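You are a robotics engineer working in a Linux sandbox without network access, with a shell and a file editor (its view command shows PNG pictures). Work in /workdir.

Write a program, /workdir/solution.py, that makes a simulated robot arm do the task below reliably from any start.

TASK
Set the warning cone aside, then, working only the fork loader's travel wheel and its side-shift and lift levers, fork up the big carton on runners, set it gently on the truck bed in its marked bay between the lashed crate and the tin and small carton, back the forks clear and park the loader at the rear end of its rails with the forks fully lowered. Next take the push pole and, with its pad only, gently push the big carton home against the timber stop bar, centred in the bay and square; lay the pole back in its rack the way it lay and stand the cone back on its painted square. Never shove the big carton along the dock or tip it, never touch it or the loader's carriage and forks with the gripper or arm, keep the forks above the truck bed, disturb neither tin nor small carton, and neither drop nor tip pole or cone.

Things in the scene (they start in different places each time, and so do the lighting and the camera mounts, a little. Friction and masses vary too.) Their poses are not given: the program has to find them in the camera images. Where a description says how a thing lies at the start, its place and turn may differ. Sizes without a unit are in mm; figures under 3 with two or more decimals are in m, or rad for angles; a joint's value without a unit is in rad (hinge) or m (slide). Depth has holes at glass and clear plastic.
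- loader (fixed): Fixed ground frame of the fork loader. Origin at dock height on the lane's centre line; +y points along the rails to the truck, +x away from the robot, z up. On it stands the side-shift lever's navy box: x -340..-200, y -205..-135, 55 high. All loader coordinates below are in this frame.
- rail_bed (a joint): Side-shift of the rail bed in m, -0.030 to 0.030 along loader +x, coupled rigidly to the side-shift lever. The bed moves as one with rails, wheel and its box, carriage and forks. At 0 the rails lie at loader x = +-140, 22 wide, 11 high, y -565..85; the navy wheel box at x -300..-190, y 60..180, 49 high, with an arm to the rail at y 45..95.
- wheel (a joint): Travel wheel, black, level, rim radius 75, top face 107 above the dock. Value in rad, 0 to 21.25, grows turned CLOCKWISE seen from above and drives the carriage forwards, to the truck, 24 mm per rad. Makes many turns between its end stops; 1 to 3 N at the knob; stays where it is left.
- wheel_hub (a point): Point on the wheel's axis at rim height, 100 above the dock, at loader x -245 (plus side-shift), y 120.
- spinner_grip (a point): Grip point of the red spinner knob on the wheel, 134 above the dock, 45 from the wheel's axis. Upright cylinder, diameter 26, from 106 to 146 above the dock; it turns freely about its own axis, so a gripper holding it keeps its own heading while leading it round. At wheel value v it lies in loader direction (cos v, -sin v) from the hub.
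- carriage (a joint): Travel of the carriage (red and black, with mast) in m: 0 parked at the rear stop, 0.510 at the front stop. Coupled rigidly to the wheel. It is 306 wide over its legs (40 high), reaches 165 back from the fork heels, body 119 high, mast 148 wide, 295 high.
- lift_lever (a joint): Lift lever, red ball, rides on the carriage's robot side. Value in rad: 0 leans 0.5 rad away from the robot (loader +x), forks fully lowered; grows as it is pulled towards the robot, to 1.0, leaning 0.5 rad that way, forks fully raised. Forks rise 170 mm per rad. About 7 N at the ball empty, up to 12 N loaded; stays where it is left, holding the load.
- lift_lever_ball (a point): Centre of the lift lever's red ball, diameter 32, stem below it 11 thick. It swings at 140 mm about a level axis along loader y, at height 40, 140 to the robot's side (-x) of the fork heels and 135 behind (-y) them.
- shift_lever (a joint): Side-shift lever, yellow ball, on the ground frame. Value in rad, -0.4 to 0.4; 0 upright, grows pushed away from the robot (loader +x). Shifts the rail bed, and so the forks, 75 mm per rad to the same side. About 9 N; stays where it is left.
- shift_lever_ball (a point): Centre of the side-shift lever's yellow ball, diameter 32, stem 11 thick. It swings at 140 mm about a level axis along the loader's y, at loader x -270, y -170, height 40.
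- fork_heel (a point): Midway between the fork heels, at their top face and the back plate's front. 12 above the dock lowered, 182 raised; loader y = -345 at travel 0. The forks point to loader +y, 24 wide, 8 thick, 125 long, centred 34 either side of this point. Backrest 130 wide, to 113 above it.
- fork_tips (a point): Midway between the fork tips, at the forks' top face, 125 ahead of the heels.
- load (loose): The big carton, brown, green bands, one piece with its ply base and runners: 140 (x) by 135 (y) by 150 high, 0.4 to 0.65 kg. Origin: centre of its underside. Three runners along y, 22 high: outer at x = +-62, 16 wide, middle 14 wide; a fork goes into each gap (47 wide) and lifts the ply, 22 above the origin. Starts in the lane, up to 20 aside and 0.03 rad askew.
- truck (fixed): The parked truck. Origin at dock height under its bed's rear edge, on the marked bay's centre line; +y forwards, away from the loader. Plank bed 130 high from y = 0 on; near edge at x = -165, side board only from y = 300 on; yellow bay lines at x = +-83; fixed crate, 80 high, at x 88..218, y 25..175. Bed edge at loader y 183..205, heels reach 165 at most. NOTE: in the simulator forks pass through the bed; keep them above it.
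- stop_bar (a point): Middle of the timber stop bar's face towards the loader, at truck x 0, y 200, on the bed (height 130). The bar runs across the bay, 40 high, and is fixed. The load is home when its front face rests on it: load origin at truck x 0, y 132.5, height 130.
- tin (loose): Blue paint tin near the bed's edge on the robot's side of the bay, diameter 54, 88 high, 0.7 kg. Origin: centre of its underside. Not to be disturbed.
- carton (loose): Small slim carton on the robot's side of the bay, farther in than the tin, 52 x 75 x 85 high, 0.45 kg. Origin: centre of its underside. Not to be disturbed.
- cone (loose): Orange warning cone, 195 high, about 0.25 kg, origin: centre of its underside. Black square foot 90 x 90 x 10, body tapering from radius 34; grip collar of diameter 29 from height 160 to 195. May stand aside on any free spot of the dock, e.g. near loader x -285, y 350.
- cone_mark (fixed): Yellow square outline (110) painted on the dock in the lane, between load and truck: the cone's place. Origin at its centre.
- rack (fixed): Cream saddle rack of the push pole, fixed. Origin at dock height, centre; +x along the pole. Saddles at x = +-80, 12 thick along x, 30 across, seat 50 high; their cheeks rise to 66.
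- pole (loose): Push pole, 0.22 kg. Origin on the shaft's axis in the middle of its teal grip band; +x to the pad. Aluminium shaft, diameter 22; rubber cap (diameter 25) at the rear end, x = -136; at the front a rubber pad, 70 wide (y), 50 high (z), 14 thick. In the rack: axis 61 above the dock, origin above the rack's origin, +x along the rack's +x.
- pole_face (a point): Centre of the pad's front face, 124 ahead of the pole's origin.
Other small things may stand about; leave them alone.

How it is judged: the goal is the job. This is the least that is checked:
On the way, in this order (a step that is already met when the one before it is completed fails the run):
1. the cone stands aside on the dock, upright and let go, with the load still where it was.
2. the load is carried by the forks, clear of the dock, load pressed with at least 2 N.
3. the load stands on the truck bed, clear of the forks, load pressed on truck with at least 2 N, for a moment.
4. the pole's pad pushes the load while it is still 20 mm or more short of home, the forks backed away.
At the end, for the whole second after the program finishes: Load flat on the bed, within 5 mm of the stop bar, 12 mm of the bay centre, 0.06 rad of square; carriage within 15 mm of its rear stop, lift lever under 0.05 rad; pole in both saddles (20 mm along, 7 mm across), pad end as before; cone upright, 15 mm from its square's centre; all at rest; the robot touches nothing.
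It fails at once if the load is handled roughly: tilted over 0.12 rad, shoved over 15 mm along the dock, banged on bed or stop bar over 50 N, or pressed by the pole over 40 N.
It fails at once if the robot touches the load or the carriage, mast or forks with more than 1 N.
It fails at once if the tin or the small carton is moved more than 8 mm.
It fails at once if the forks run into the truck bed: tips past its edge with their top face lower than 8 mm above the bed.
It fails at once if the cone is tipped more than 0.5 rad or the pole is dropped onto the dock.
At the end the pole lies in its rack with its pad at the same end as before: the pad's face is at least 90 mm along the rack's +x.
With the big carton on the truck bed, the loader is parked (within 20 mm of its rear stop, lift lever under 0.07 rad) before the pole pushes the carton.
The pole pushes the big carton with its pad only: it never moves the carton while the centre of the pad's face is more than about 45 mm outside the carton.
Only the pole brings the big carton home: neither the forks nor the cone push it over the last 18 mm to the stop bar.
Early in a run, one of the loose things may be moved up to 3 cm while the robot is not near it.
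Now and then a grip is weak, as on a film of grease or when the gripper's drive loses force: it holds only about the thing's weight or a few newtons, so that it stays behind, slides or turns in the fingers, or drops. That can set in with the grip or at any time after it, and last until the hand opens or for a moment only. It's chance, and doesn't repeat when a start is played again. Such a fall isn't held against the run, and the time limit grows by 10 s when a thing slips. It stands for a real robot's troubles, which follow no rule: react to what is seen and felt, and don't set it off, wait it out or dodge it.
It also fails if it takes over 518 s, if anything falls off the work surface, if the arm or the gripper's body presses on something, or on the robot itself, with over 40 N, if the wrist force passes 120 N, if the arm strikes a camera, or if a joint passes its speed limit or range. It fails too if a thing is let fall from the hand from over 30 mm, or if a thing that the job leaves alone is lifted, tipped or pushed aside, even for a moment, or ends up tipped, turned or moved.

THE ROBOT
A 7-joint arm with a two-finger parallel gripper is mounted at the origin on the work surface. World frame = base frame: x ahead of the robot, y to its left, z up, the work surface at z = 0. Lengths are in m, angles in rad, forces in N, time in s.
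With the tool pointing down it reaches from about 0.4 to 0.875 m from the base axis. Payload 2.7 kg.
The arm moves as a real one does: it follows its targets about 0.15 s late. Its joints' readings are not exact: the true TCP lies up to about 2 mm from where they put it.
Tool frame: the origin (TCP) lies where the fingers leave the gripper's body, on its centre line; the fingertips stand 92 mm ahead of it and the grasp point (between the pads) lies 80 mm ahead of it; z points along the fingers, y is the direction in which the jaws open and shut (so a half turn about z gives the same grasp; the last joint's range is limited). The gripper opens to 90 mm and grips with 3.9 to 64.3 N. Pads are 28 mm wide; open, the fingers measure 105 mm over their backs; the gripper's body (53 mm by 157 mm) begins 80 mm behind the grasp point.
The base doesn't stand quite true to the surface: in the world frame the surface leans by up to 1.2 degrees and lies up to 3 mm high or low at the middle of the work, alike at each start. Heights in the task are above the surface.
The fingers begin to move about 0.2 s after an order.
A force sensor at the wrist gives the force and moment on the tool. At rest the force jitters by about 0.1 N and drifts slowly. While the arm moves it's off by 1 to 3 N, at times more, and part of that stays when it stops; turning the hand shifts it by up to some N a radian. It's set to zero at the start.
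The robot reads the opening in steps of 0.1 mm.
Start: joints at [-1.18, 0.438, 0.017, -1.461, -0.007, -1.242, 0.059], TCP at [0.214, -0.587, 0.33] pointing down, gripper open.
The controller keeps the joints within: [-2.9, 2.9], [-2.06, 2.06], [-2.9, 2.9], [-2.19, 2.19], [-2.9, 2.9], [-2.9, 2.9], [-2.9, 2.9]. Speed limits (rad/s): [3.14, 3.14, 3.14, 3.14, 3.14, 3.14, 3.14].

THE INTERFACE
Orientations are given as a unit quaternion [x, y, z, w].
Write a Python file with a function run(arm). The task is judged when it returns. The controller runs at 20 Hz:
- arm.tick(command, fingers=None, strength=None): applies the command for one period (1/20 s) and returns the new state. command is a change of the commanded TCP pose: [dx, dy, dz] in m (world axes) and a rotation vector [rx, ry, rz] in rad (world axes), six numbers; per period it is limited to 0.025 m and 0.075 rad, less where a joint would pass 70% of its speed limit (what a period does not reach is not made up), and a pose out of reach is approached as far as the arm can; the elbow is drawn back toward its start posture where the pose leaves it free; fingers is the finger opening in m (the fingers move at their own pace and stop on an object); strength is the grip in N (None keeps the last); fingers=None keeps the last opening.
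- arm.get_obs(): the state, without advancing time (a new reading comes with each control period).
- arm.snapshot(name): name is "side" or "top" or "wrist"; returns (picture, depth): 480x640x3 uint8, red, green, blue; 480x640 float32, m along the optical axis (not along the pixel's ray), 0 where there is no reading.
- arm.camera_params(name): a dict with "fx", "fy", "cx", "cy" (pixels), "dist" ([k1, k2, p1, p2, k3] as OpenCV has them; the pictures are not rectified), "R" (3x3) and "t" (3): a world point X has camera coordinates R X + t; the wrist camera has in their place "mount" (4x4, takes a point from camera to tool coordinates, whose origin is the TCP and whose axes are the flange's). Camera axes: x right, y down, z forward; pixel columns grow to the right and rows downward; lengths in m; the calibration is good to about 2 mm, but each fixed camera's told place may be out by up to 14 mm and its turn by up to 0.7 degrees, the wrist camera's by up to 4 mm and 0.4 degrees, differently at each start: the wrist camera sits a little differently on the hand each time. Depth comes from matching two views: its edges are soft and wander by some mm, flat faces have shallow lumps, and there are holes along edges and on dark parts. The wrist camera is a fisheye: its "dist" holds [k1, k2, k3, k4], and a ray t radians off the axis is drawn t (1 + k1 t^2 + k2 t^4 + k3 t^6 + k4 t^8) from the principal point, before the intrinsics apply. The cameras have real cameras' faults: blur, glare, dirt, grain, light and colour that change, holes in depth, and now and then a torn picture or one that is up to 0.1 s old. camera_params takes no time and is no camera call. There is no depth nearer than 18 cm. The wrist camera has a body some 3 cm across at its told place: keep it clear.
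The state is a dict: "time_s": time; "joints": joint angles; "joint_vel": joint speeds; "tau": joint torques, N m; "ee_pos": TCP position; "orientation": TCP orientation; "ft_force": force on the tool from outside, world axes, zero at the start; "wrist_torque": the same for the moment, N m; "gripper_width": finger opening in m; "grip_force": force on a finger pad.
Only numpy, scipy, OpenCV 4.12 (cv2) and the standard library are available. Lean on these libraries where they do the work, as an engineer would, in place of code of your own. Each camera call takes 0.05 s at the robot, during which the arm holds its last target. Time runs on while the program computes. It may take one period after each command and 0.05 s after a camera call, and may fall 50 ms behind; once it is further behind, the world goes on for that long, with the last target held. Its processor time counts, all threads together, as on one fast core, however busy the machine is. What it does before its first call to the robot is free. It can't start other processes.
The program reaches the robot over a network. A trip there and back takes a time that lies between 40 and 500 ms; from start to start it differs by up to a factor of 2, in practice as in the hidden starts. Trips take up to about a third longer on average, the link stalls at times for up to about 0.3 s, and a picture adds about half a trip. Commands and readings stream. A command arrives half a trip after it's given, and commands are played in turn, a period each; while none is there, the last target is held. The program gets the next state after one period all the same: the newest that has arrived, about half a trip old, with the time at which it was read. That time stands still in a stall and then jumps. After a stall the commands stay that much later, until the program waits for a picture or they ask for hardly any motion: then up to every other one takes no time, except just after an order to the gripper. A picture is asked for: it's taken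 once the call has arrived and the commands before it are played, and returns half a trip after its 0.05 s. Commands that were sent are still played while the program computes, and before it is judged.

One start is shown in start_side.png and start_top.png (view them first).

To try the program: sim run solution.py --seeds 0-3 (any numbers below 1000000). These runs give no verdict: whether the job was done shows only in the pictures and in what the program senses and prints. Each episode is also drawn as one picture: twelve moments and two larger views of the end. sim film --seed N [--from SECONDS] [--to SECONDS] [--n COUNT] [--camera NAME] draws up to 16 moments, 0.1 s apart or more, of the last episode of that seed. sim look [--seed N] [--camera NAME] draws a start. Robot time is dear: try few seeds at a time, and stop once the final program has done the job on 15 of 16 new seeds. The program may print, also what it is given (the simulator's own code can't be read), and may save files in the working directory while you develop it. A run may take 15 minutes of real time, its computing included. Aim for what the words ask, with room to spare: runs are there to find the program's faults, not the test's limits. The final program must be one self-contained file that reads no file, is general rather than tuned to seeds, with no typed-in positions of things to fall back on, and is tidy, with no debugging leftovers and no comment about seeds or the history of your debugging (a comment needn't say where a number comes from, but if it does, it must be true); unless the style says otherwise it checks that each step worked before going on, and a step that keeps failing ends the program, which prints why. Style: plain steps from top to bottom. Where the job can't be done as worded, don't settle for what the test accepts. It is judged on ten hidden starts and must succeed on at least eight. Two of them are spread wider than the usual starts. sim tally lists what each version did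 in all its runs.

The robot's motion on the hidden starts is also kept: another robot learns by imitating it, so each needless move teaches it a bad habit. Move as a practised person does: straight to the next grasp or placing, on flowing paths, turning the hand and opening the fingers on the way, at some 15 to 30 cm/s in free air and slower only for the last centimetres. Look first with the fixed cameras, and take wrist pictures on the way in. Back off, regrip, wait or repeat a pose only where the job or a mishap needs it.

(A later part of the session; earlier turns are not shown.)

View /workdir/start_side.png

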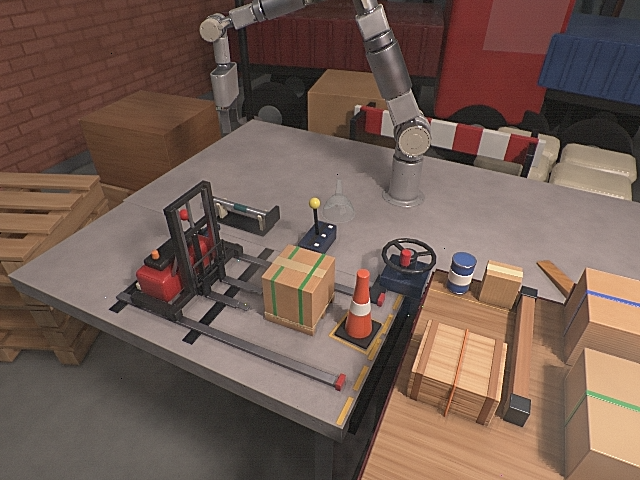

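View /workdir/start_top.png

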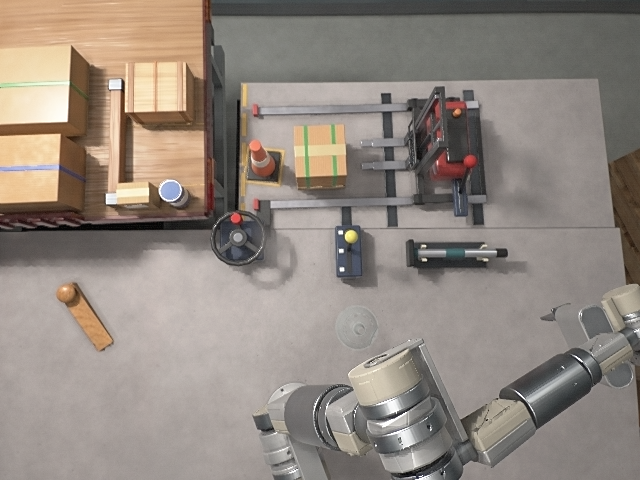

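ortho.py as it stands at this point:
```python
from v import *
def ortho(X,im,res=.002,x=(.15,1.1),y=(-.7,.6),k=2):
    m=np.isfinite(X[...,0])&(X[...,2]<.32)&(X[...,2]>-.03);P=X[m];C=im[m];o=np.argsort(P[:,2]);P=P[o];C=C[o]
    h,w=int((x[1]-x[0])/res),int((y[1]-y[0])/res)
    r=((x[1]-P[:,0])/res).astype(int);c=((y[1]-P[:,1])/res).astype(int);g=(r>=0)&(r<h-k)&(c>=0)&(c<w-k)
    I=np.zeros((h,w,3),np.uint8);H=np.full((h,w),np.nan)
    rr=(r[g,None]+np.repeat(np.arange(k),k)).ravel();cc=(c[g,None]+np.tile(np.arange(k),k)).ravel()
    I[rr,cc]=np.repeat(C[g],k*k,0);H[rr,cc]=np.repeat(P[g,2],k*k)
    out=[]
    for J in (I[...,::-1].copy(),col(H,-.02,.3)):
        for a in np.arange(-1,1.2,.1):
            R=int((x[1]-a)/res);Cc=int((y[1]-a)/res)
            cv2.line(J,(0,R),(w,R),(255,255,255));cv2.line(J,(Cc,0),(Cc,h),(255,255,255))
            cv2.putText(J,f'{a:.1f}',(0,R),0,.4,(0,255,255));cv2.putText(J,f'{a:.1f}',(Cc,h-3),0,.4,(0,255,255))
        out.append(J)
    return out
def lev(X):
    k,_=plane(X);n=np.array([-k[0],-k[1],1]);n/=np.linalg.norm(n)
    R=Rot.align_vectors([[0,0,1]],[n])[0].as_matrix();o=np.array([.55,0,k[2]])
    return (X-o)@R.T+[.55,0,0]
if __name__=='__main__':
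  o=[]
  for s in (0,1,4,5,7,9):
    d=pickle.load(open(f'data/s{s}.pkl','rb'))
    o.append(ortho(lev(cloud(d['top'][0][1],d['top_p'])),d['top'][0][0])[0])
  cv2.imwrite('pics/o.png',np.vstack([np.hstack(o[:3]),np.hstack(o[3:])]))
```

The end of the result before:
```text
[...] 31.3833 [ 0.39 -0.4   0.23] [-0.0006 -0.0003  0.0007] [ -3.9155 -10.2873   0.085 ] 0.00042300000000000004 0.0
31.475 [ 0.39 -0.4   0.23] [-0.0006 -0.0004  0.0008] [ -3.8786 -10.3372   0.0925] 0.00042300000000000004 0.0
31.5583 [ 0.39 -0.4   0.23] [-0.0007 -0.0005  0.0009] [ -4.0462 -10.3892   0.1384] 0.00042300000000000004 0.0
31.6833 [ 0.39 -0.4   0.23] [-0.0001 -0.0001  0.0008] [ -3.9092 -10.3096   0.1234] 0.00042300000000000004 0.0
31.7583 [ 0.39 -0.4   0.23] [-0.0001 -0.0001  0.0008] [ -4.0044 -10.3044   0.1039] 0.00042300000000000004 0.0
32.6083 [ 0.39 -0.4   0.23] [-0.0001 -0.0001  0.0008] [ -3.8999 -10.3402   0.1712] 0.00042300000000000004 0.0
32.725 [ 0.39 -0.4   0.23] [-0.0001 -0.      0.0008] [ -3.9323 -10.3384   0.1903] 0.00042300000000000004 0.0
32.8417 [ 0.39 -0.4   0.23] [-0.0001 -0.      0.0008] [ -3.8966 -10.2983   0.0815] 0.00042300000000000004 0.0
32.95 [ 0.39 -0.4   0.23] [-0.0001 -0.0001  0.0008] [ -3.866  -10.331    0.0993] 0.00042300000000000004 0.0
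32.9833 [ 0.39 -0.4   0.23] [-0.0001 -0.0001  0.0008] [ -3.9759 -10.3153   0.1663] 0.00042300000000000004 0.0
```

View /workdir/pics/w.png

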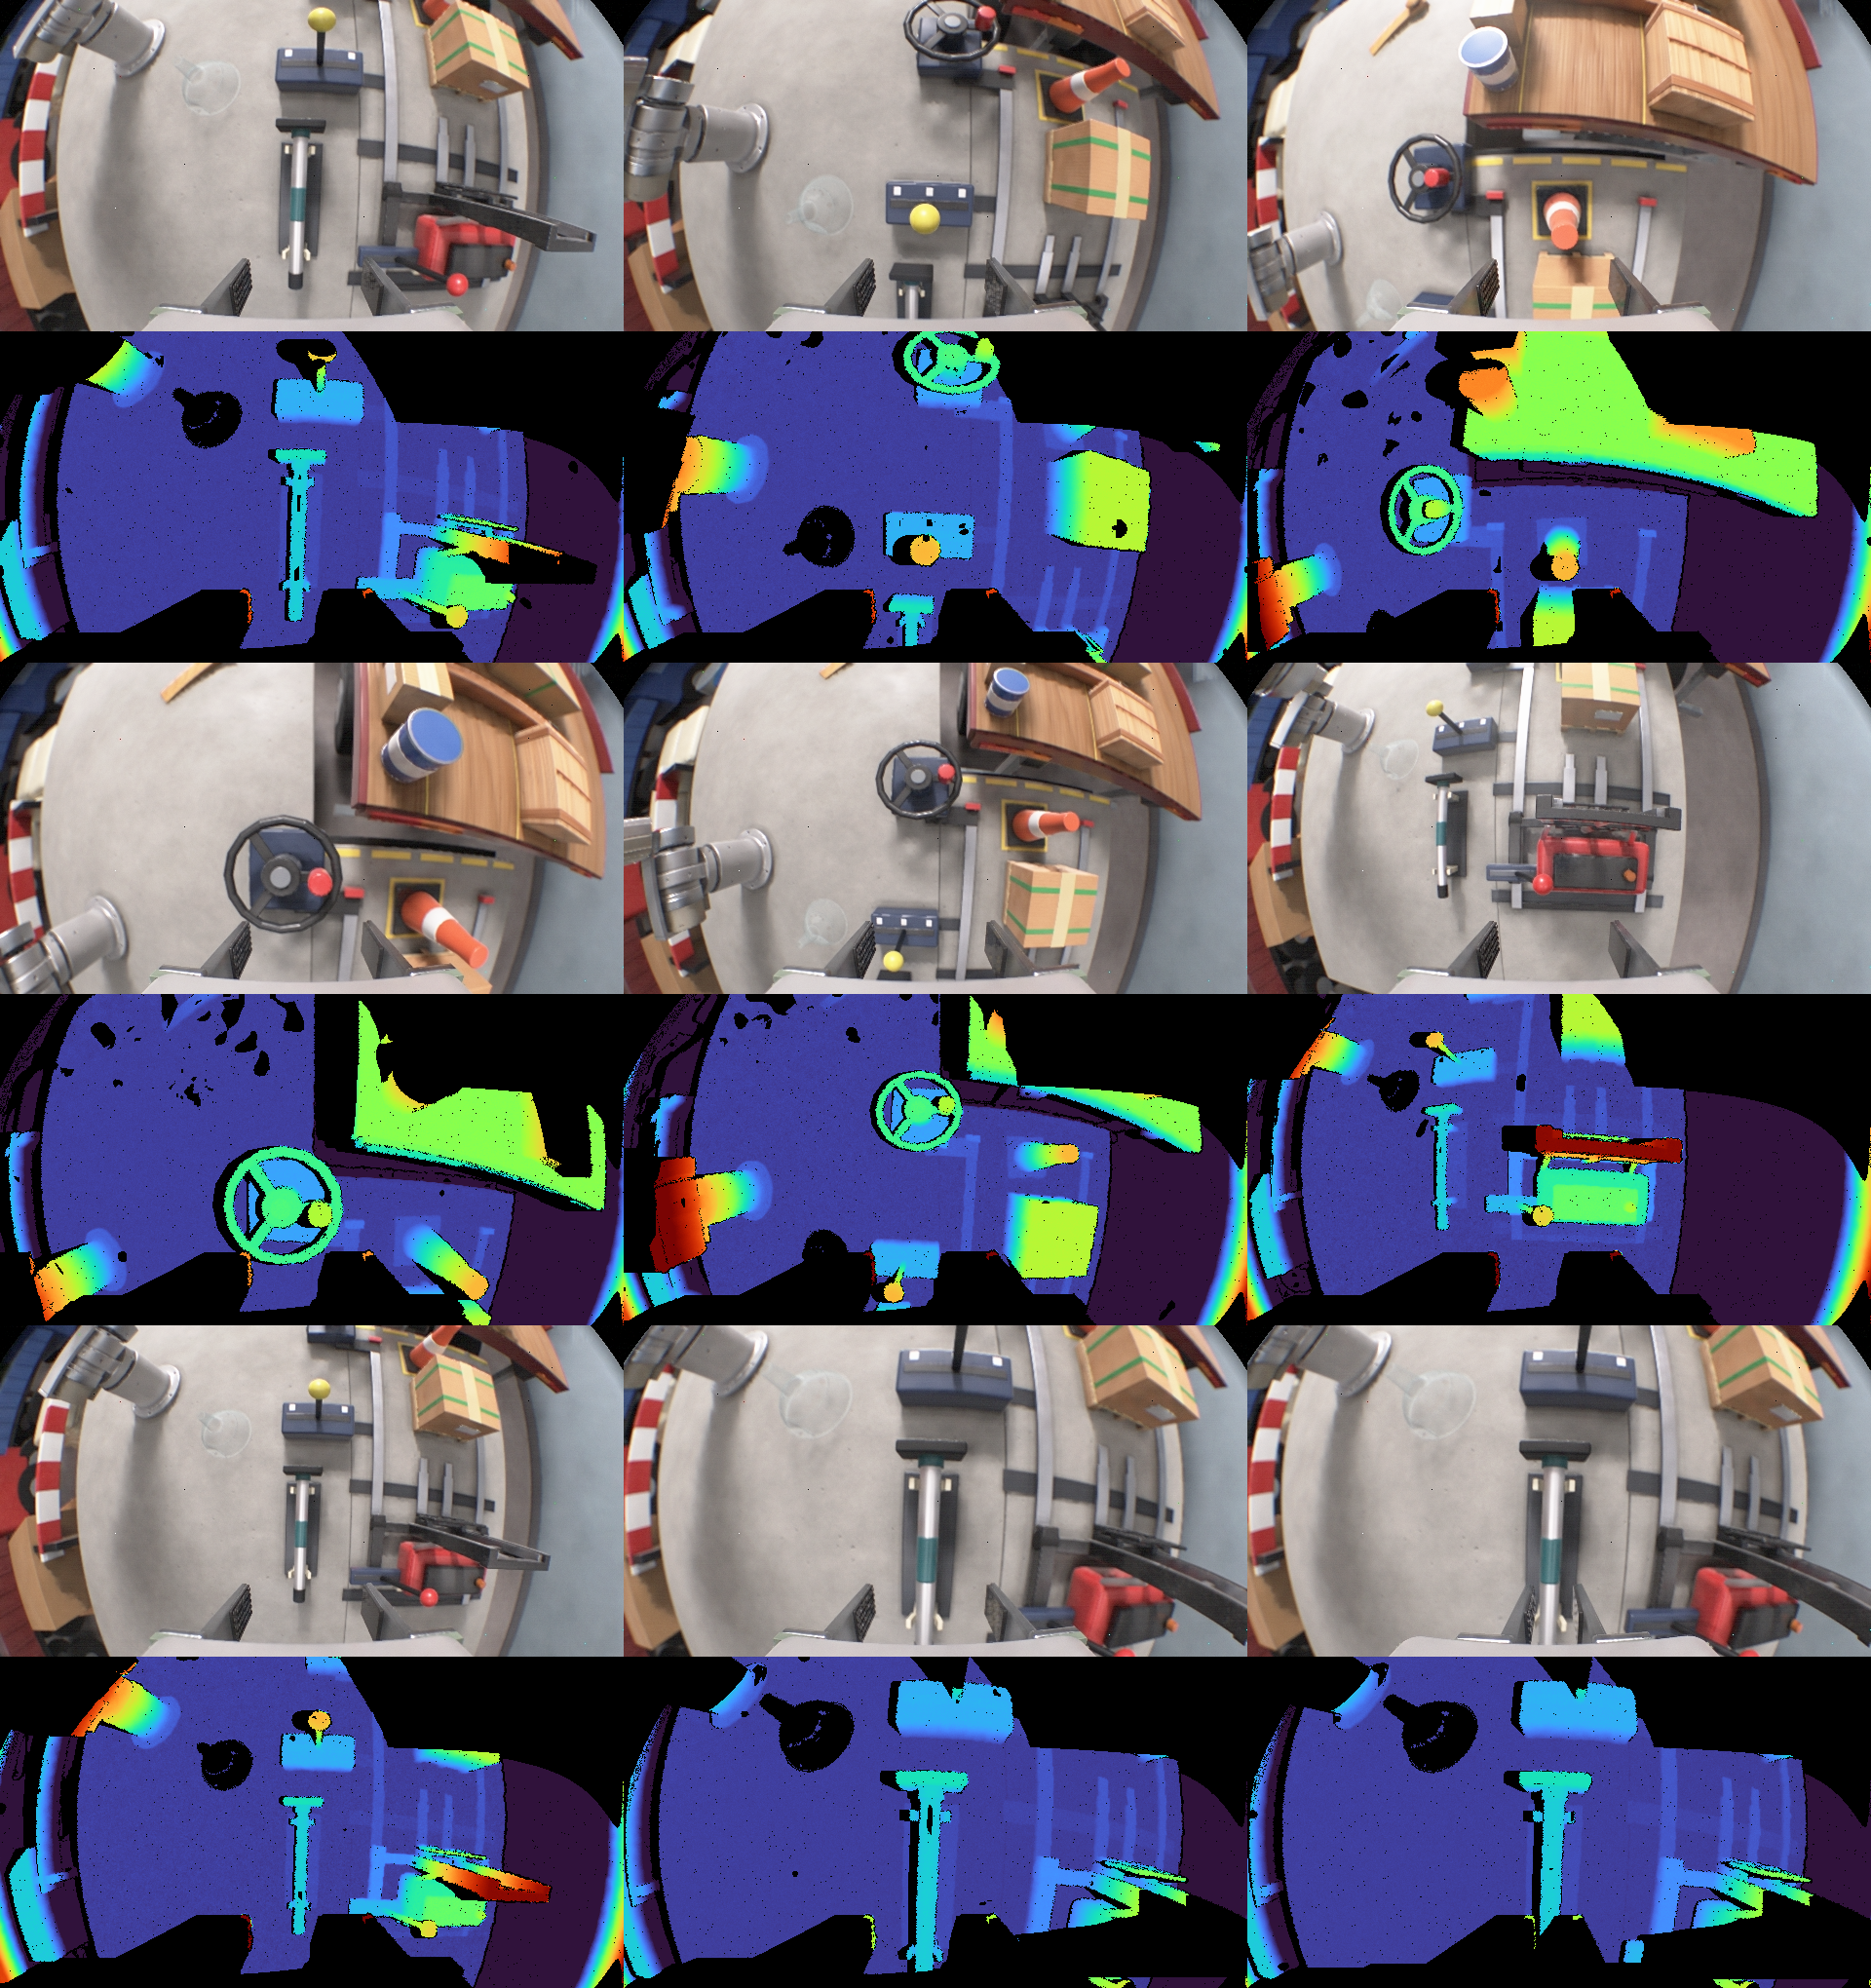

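```bash
cd /workdir; cat > a2.py <<'E'
from ortho import *
from scipy.optimize import least_squares
log,pics,cp=pickle.load(open('data/ex1.pkl','rb'))
np.set_printoptions(precision=4,suppress=True,linewidth=200)
Q=np.array([o['joints'] for _,_,o in log]);P=np.array([o['ee_pos'] for _,_,o in log])
def M(q):
    R=Rot.from_euler('z',q[0])*Rot.from_euler('y',q[1])*Rot.from_euler('z',q[2]);R2=R*Rot.from_euler('y',-q[3])
    return np.c_[[0,0,1],R.as_matrix(),R2.as_matrix()[:,[0,2]]]
A=np.vstack([M(q) for q in Q]);c=np.linalg.lstsq(A,P.ravel(),rcond=None)[0];print(c,(A@c-P.ravel()).std())
for q2 in np.arange(-.2,.5,.07):print(M([0,q2,0,-2.19])@c,M([0,q2+.8,0,-.3])@c)
T=[]
for i,x,y in ((5,(.45,.9),(-.6,-.15)),(0,(.3,.75),(-.6,-.15)),(2,(.35,.8),(0,.45)),(1,(.35,.8),(-.25,.2))):
    (im,dep),o=pics[i];T.append(np.vstack(ortho(lev(cloud(dep,cp,o)),im,.00095,x,y,3)))
cv2.imwrite('pics/w.png',np.hstack(T))
E
python3 a2.py
```

View /workdir/pics/w.png

View /workdir/pics/film_15_0.png

```text
[ 0.0225  0.0033 -0.0332  0.497   0.0004  0.4357] 0.005020738183050366
[ 0.3023 -0.0332  0.3326] [ 0.6249 -0.0332  0.7014]
[ 0.3232 -0.0332  0.3107] [ 0.6709 -0.0332  0.656 ]
[ 0.3426 -0.0332  0.2874] [ 0.7135 -0.0332  0.6075]
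[ 0.3603 -0.0332  0.2628] [ 0.7527 -0.0332  0.5562]
[ 0.3762 -0.0332  0.237 ] [ 0.7882 -0.0332  0.5023]
[ 0.3903 -0.0332  0.2101] [ 0.8198 -0.0332  0.446 ]
[ 0.4025 -0.0332  0.1824] [ 0.8474 -0.0332  0.3876]
[ 0.4127 -0.0332  0.1538] [ 0.8709 -0.0332  0.3274]
[ 0.4208 -0.0332  0.1247] [ 0.8901 -0.0332  0.2658]
[ 0.4269 -0.0332  0.095 ] [ 0.9049 -0.0332  0.2029]
```

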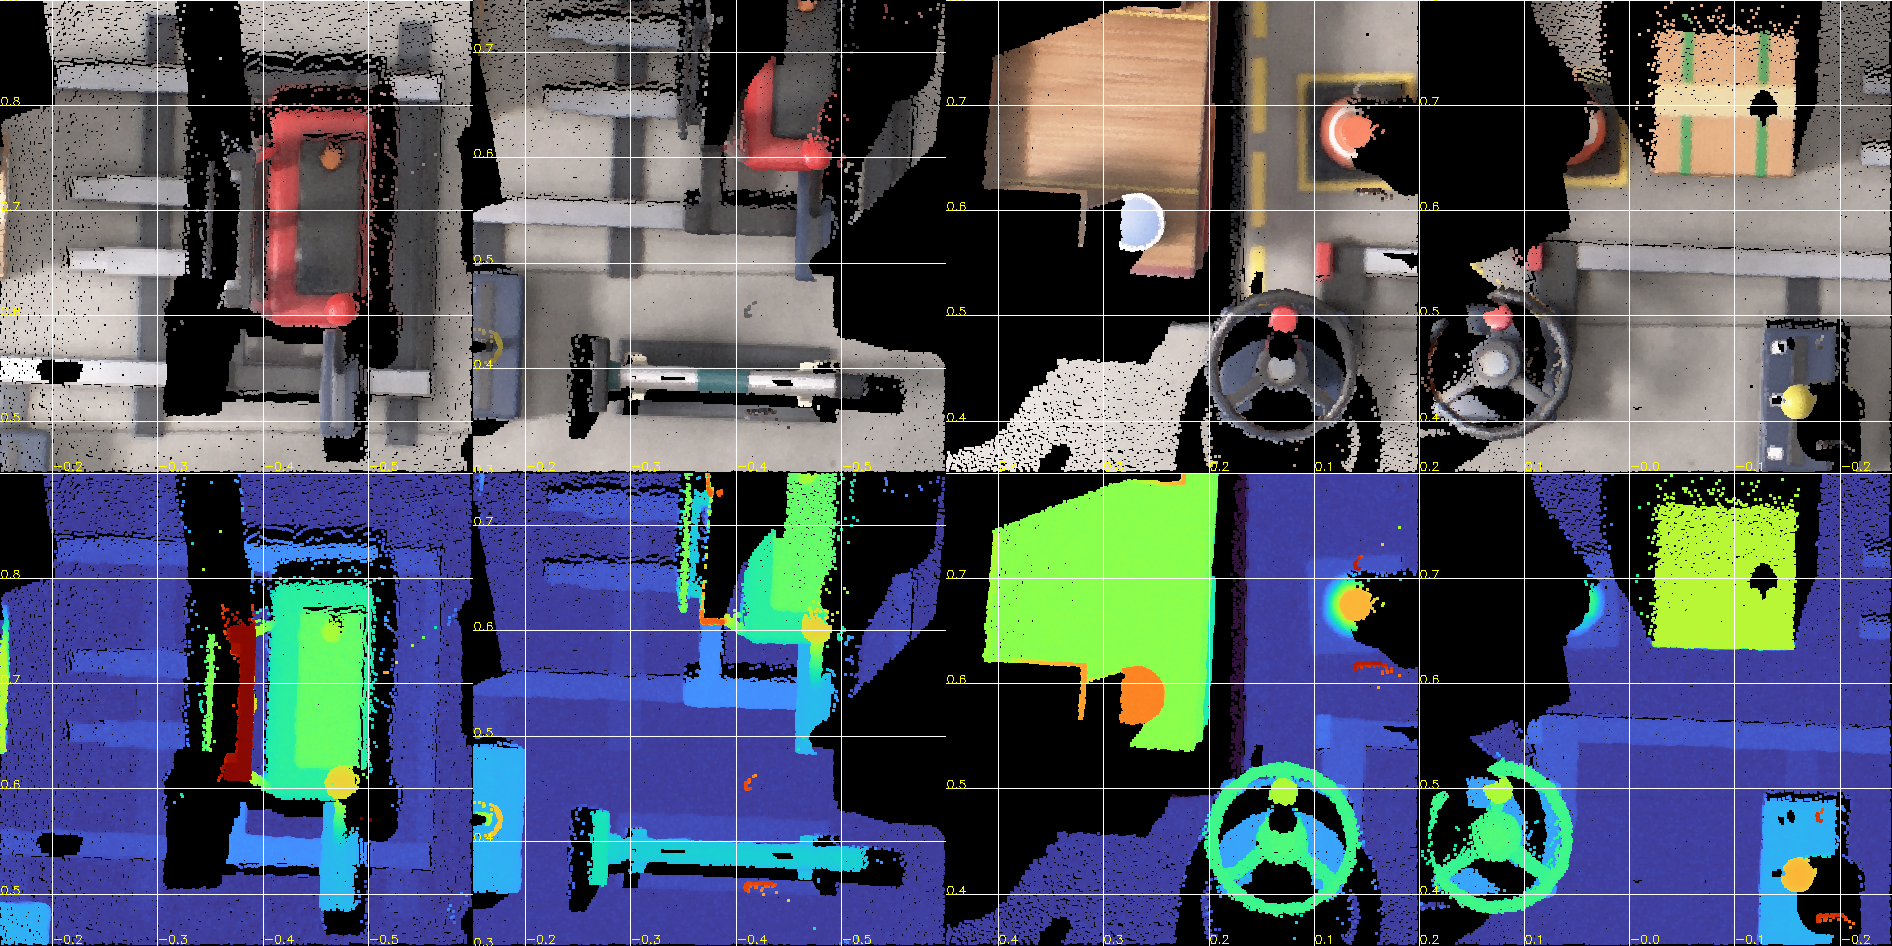

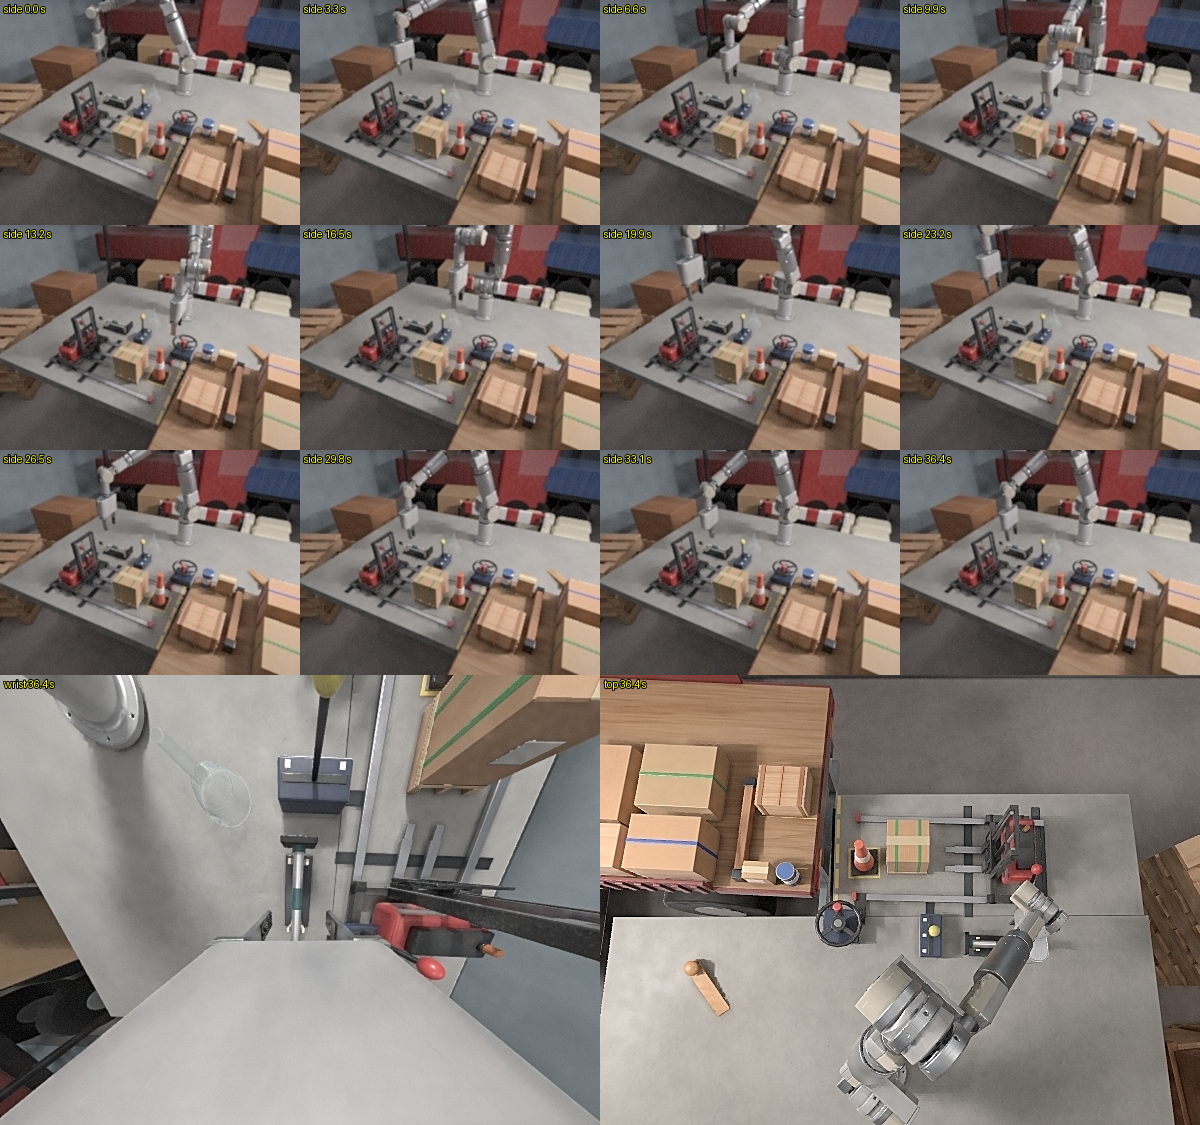

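```bash
cd /workdir; cat > p1.py <<'E'
import cv2, numpy as np
from scipy.optimize import least_squares
from scipy.spatial.transform import Rotation
def to_local(pose, p):
    c, s = np.cos(pose[2]), np.sin(pose[2])
    return (np.asarray(p, float) - (pose[0], pose[1], 0)) @ np.array([[c, -s, 0], [s, c, 0], [0, 0, 1]])
def to_dock(pose, p):
    c, s = np.cos(pose[2]), np.sin(pose[2])
    return np.asarray(p, float) @ np.array([[c, s, 0], [-s, c, 0], [0, 0, 1]]) + (pose[0], pose[1], 0)
def span(v, a, b): return abs(v-(a+b)/2)-(b-a)/2
def solid(*d):
    d=np.array(d); return np.sqrt((np.maximum(d,0)**2).sum(0))+np.minimum(d.max(0),0)
def loader_shape(q,p):
    p=to_local(q,p);x,y,z=p.T;s,v,a=q[3:]
    return np.min([solid(span(abs(x),129,151),span(y,-565,85),z-11),
      solid(span(x,-300,-190),span(y,60,180),z-49),
      np.hypot(np.hypot(x+245,y-120)-68,z-100)-7,
      solid(np.hypot(x+245-45*np.cos(v),y-120+45*np.sin(v))-13,span(z,106,146)),
      solid(span(x+75*s,-340,-200),span(y,-205,-135),z-55),
      np.linalg.norm(p-[-270-75*s+140*np.sin(s),-170,40+140*np.cos(s)],axis=1)-16,
      np.linalg.norm(p-[-140+140*np.sin(.5-a),-480+24*v,40+140*np.cos(.5-a)],axis=1)-16,
      solid(span(abs(x),22,46),span(y+345-24*v,0,125),span(z-170*a,4,12))],0)
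def truck_shape(q,p):
    x,y,z=to_local(q,p).T
    return np.min([solid(-165-x,-y,span(z,110,130)),solid(span(x,88,218),span(y,25,175),span(z,130,210)),solid(span(x,-130,170),span(y,200,230),span(z,130,170))],0)
def fit(shape,q,sig,P,gates=(20,10,6),n=3000):
    q0=q=np.array(q,float);sig=np.array(sig)
    for g in gates:
        S=P[abs(shape(q,P))<g];S=S[::len(S)//n+1]
        q=least_squares(lambda q:np.r_[shape(q,S),(q-q0)/sig],q,loss='cauchy',f_scale=g/3,x_scale=sig).x
    return q
E
cat > a3.py <<'E'
from ortho import *
from p1 import *
np.set_printoptions(precision=3,suppress=True,linewidth=200)
log,pics,cp=pickle.load(open('data/ex1.pkl','rb'));d=pickle.load(open('data/s0.pkl','rb'))
V=[(lev(cloud(dep,cp,o))*1000,im) for (im,dep),o in pics[:7]]+[(lev(cloud(d[c][i][1],d[c+'_p']))*1000,d[c][i][0]) for c in('top','side') for i in (0,1)]
L=[];T=[]
for i,(X,im) in enumerate(V):
    m=(X[...,2]>7)&(X[...,2]<310)&(X[...,0]>250)&(X[...,0]<1100)&(abs(X[...,1])<600);P=X[m]
    q=fit(loader_shape,[690,12,-.03,0,0,0],[10,10,.02,.1,.05,.01],P);t=fit(truck_shape,[705,205,-.06],[10,10,.02],P[abs(P[:,2]-130)>5]) if i in(2,3,4,7,8,9,10) else None
    print(i,q,t);L.append((to_local(q,P),im[m]));T.append((to_local(t,P),im[m]) if t is not None else None)
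def plot(S,ax,r0,r1,sel,k=2):
    P=np.vstack([s[0] for s in S]);C=np.vstack([s[1] for s in S]);m=sel(*P.T);P=P[m];C=C[m]
    w,h=(r0[1]-r0[0])*k,(r1[1]-r1[0])*k;I=np.full((h,w,3),255,np.uint8)
    for a in range(-600,600,20):
        c=(200,200,200) if a%100 else (255,100,100)
        cv2.line(I,((a-r0[0])*k,0),((a-r0[0])*k,h),c);cv2.line(I,(0,(r1[1]-a)*k),(w,(r1[1]-a)*k),c)
        if a%100==0:cv2.putText(I,str(a),((a-r0[0])*k,12),0,.4,0);cv2.putText(I,str(a),(0,(r1[1]-a)*k),0,.4,0)
    u=((P[:,ax[0]]-r0[0])*k).astype(int);v=((r1[1]-P[:,ax[1]])*k).astype(int);g=(u>=0)&(u<w)&(v>=0)&(v<h);I[v[g],u[g]]=C[g][:,::-1]*.7
    return I
W=L[:7];TW=T[2:5]
r1=[plot(W,(1,2),(-560,-240),(0,320),lambda x,y,z:abs(x)<110),plot(W+L[9:],(0,2),(-200,120),(0,320),lambda x,y,z:(y<-335)&(y>-402)),plot(W,(0,1),(-200,120),(-560,-240),lambda x,y,z:z>20)]
r2=[plot(W,(0,2),(-400,-80),(0,320),lambda x,y,z:abs(y-120)<10),plot(TW,(1,2),(-50,270),(0,320),lambda x,y,z:(x>-70)&(x<200)),plot(TW,(0,2),(-190,130),(0,320),lambda x,y,z:(y>10)&(y<170))]
r3=[plot(T[7:9],(0,1),(-90,230),(-40,280),lambda x,y,z:(z>145)|(z<120)),plot(T[9:],(0,1),(-90,230),(-40,280),lambda x,y,z:(z>145)|(z<120)),plot(T[7:],(1,2),(-50,270),(0,320),lambda x,y,z:(x>-70)&(x<70))]
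cv2.imwrite('pics/w.png',np.vstack([np.hstack(r) for r in (r1,r2,r3)]))
E
python3 a3.py
```

View /workdir/pics/w.png

```text
0 [699.001  -0.643  -0.041  -0.007  -0.023  -0.004] None
1 [695.747   0.522  -0.037  -0.011  -0.013  -0.003] None
2 [691.576   2.282  -0.036   0.     -0.021   0.   ] [701.431 203.026  -0.046]
3 [692.65    2.627  -0.029   0.      0.02    0.   ] [700.918 199.221  -0.063]
4 [693.546   2.066  -0.036  -0.005  -0.028  -0.006] [702.05  200.729  -0.06 ]
5 [696.098   2.834  -0.035  -0.009  -0.012  -0.004] None
6 [699.618   1.575  -0.037  -0.017  -0.009  -0.004] None
7 [700.57   -0.767  -0.038  -0.026  -0.065   0.029] [711.274 204.697  -0.059]
8 [700.709  -0.283  -0.038  -0.049  -0.098   0.005] [712.074 204.243  -0.05 ]
9 [686.335   0.856  -0.026  -0.027   0.012  -0.001] [694.586 205.533  -0.051]
10 [686.142   2.169  -0.026  -0.02   -0.03    0.006] [694.073 206.089  -0.06 ]
```

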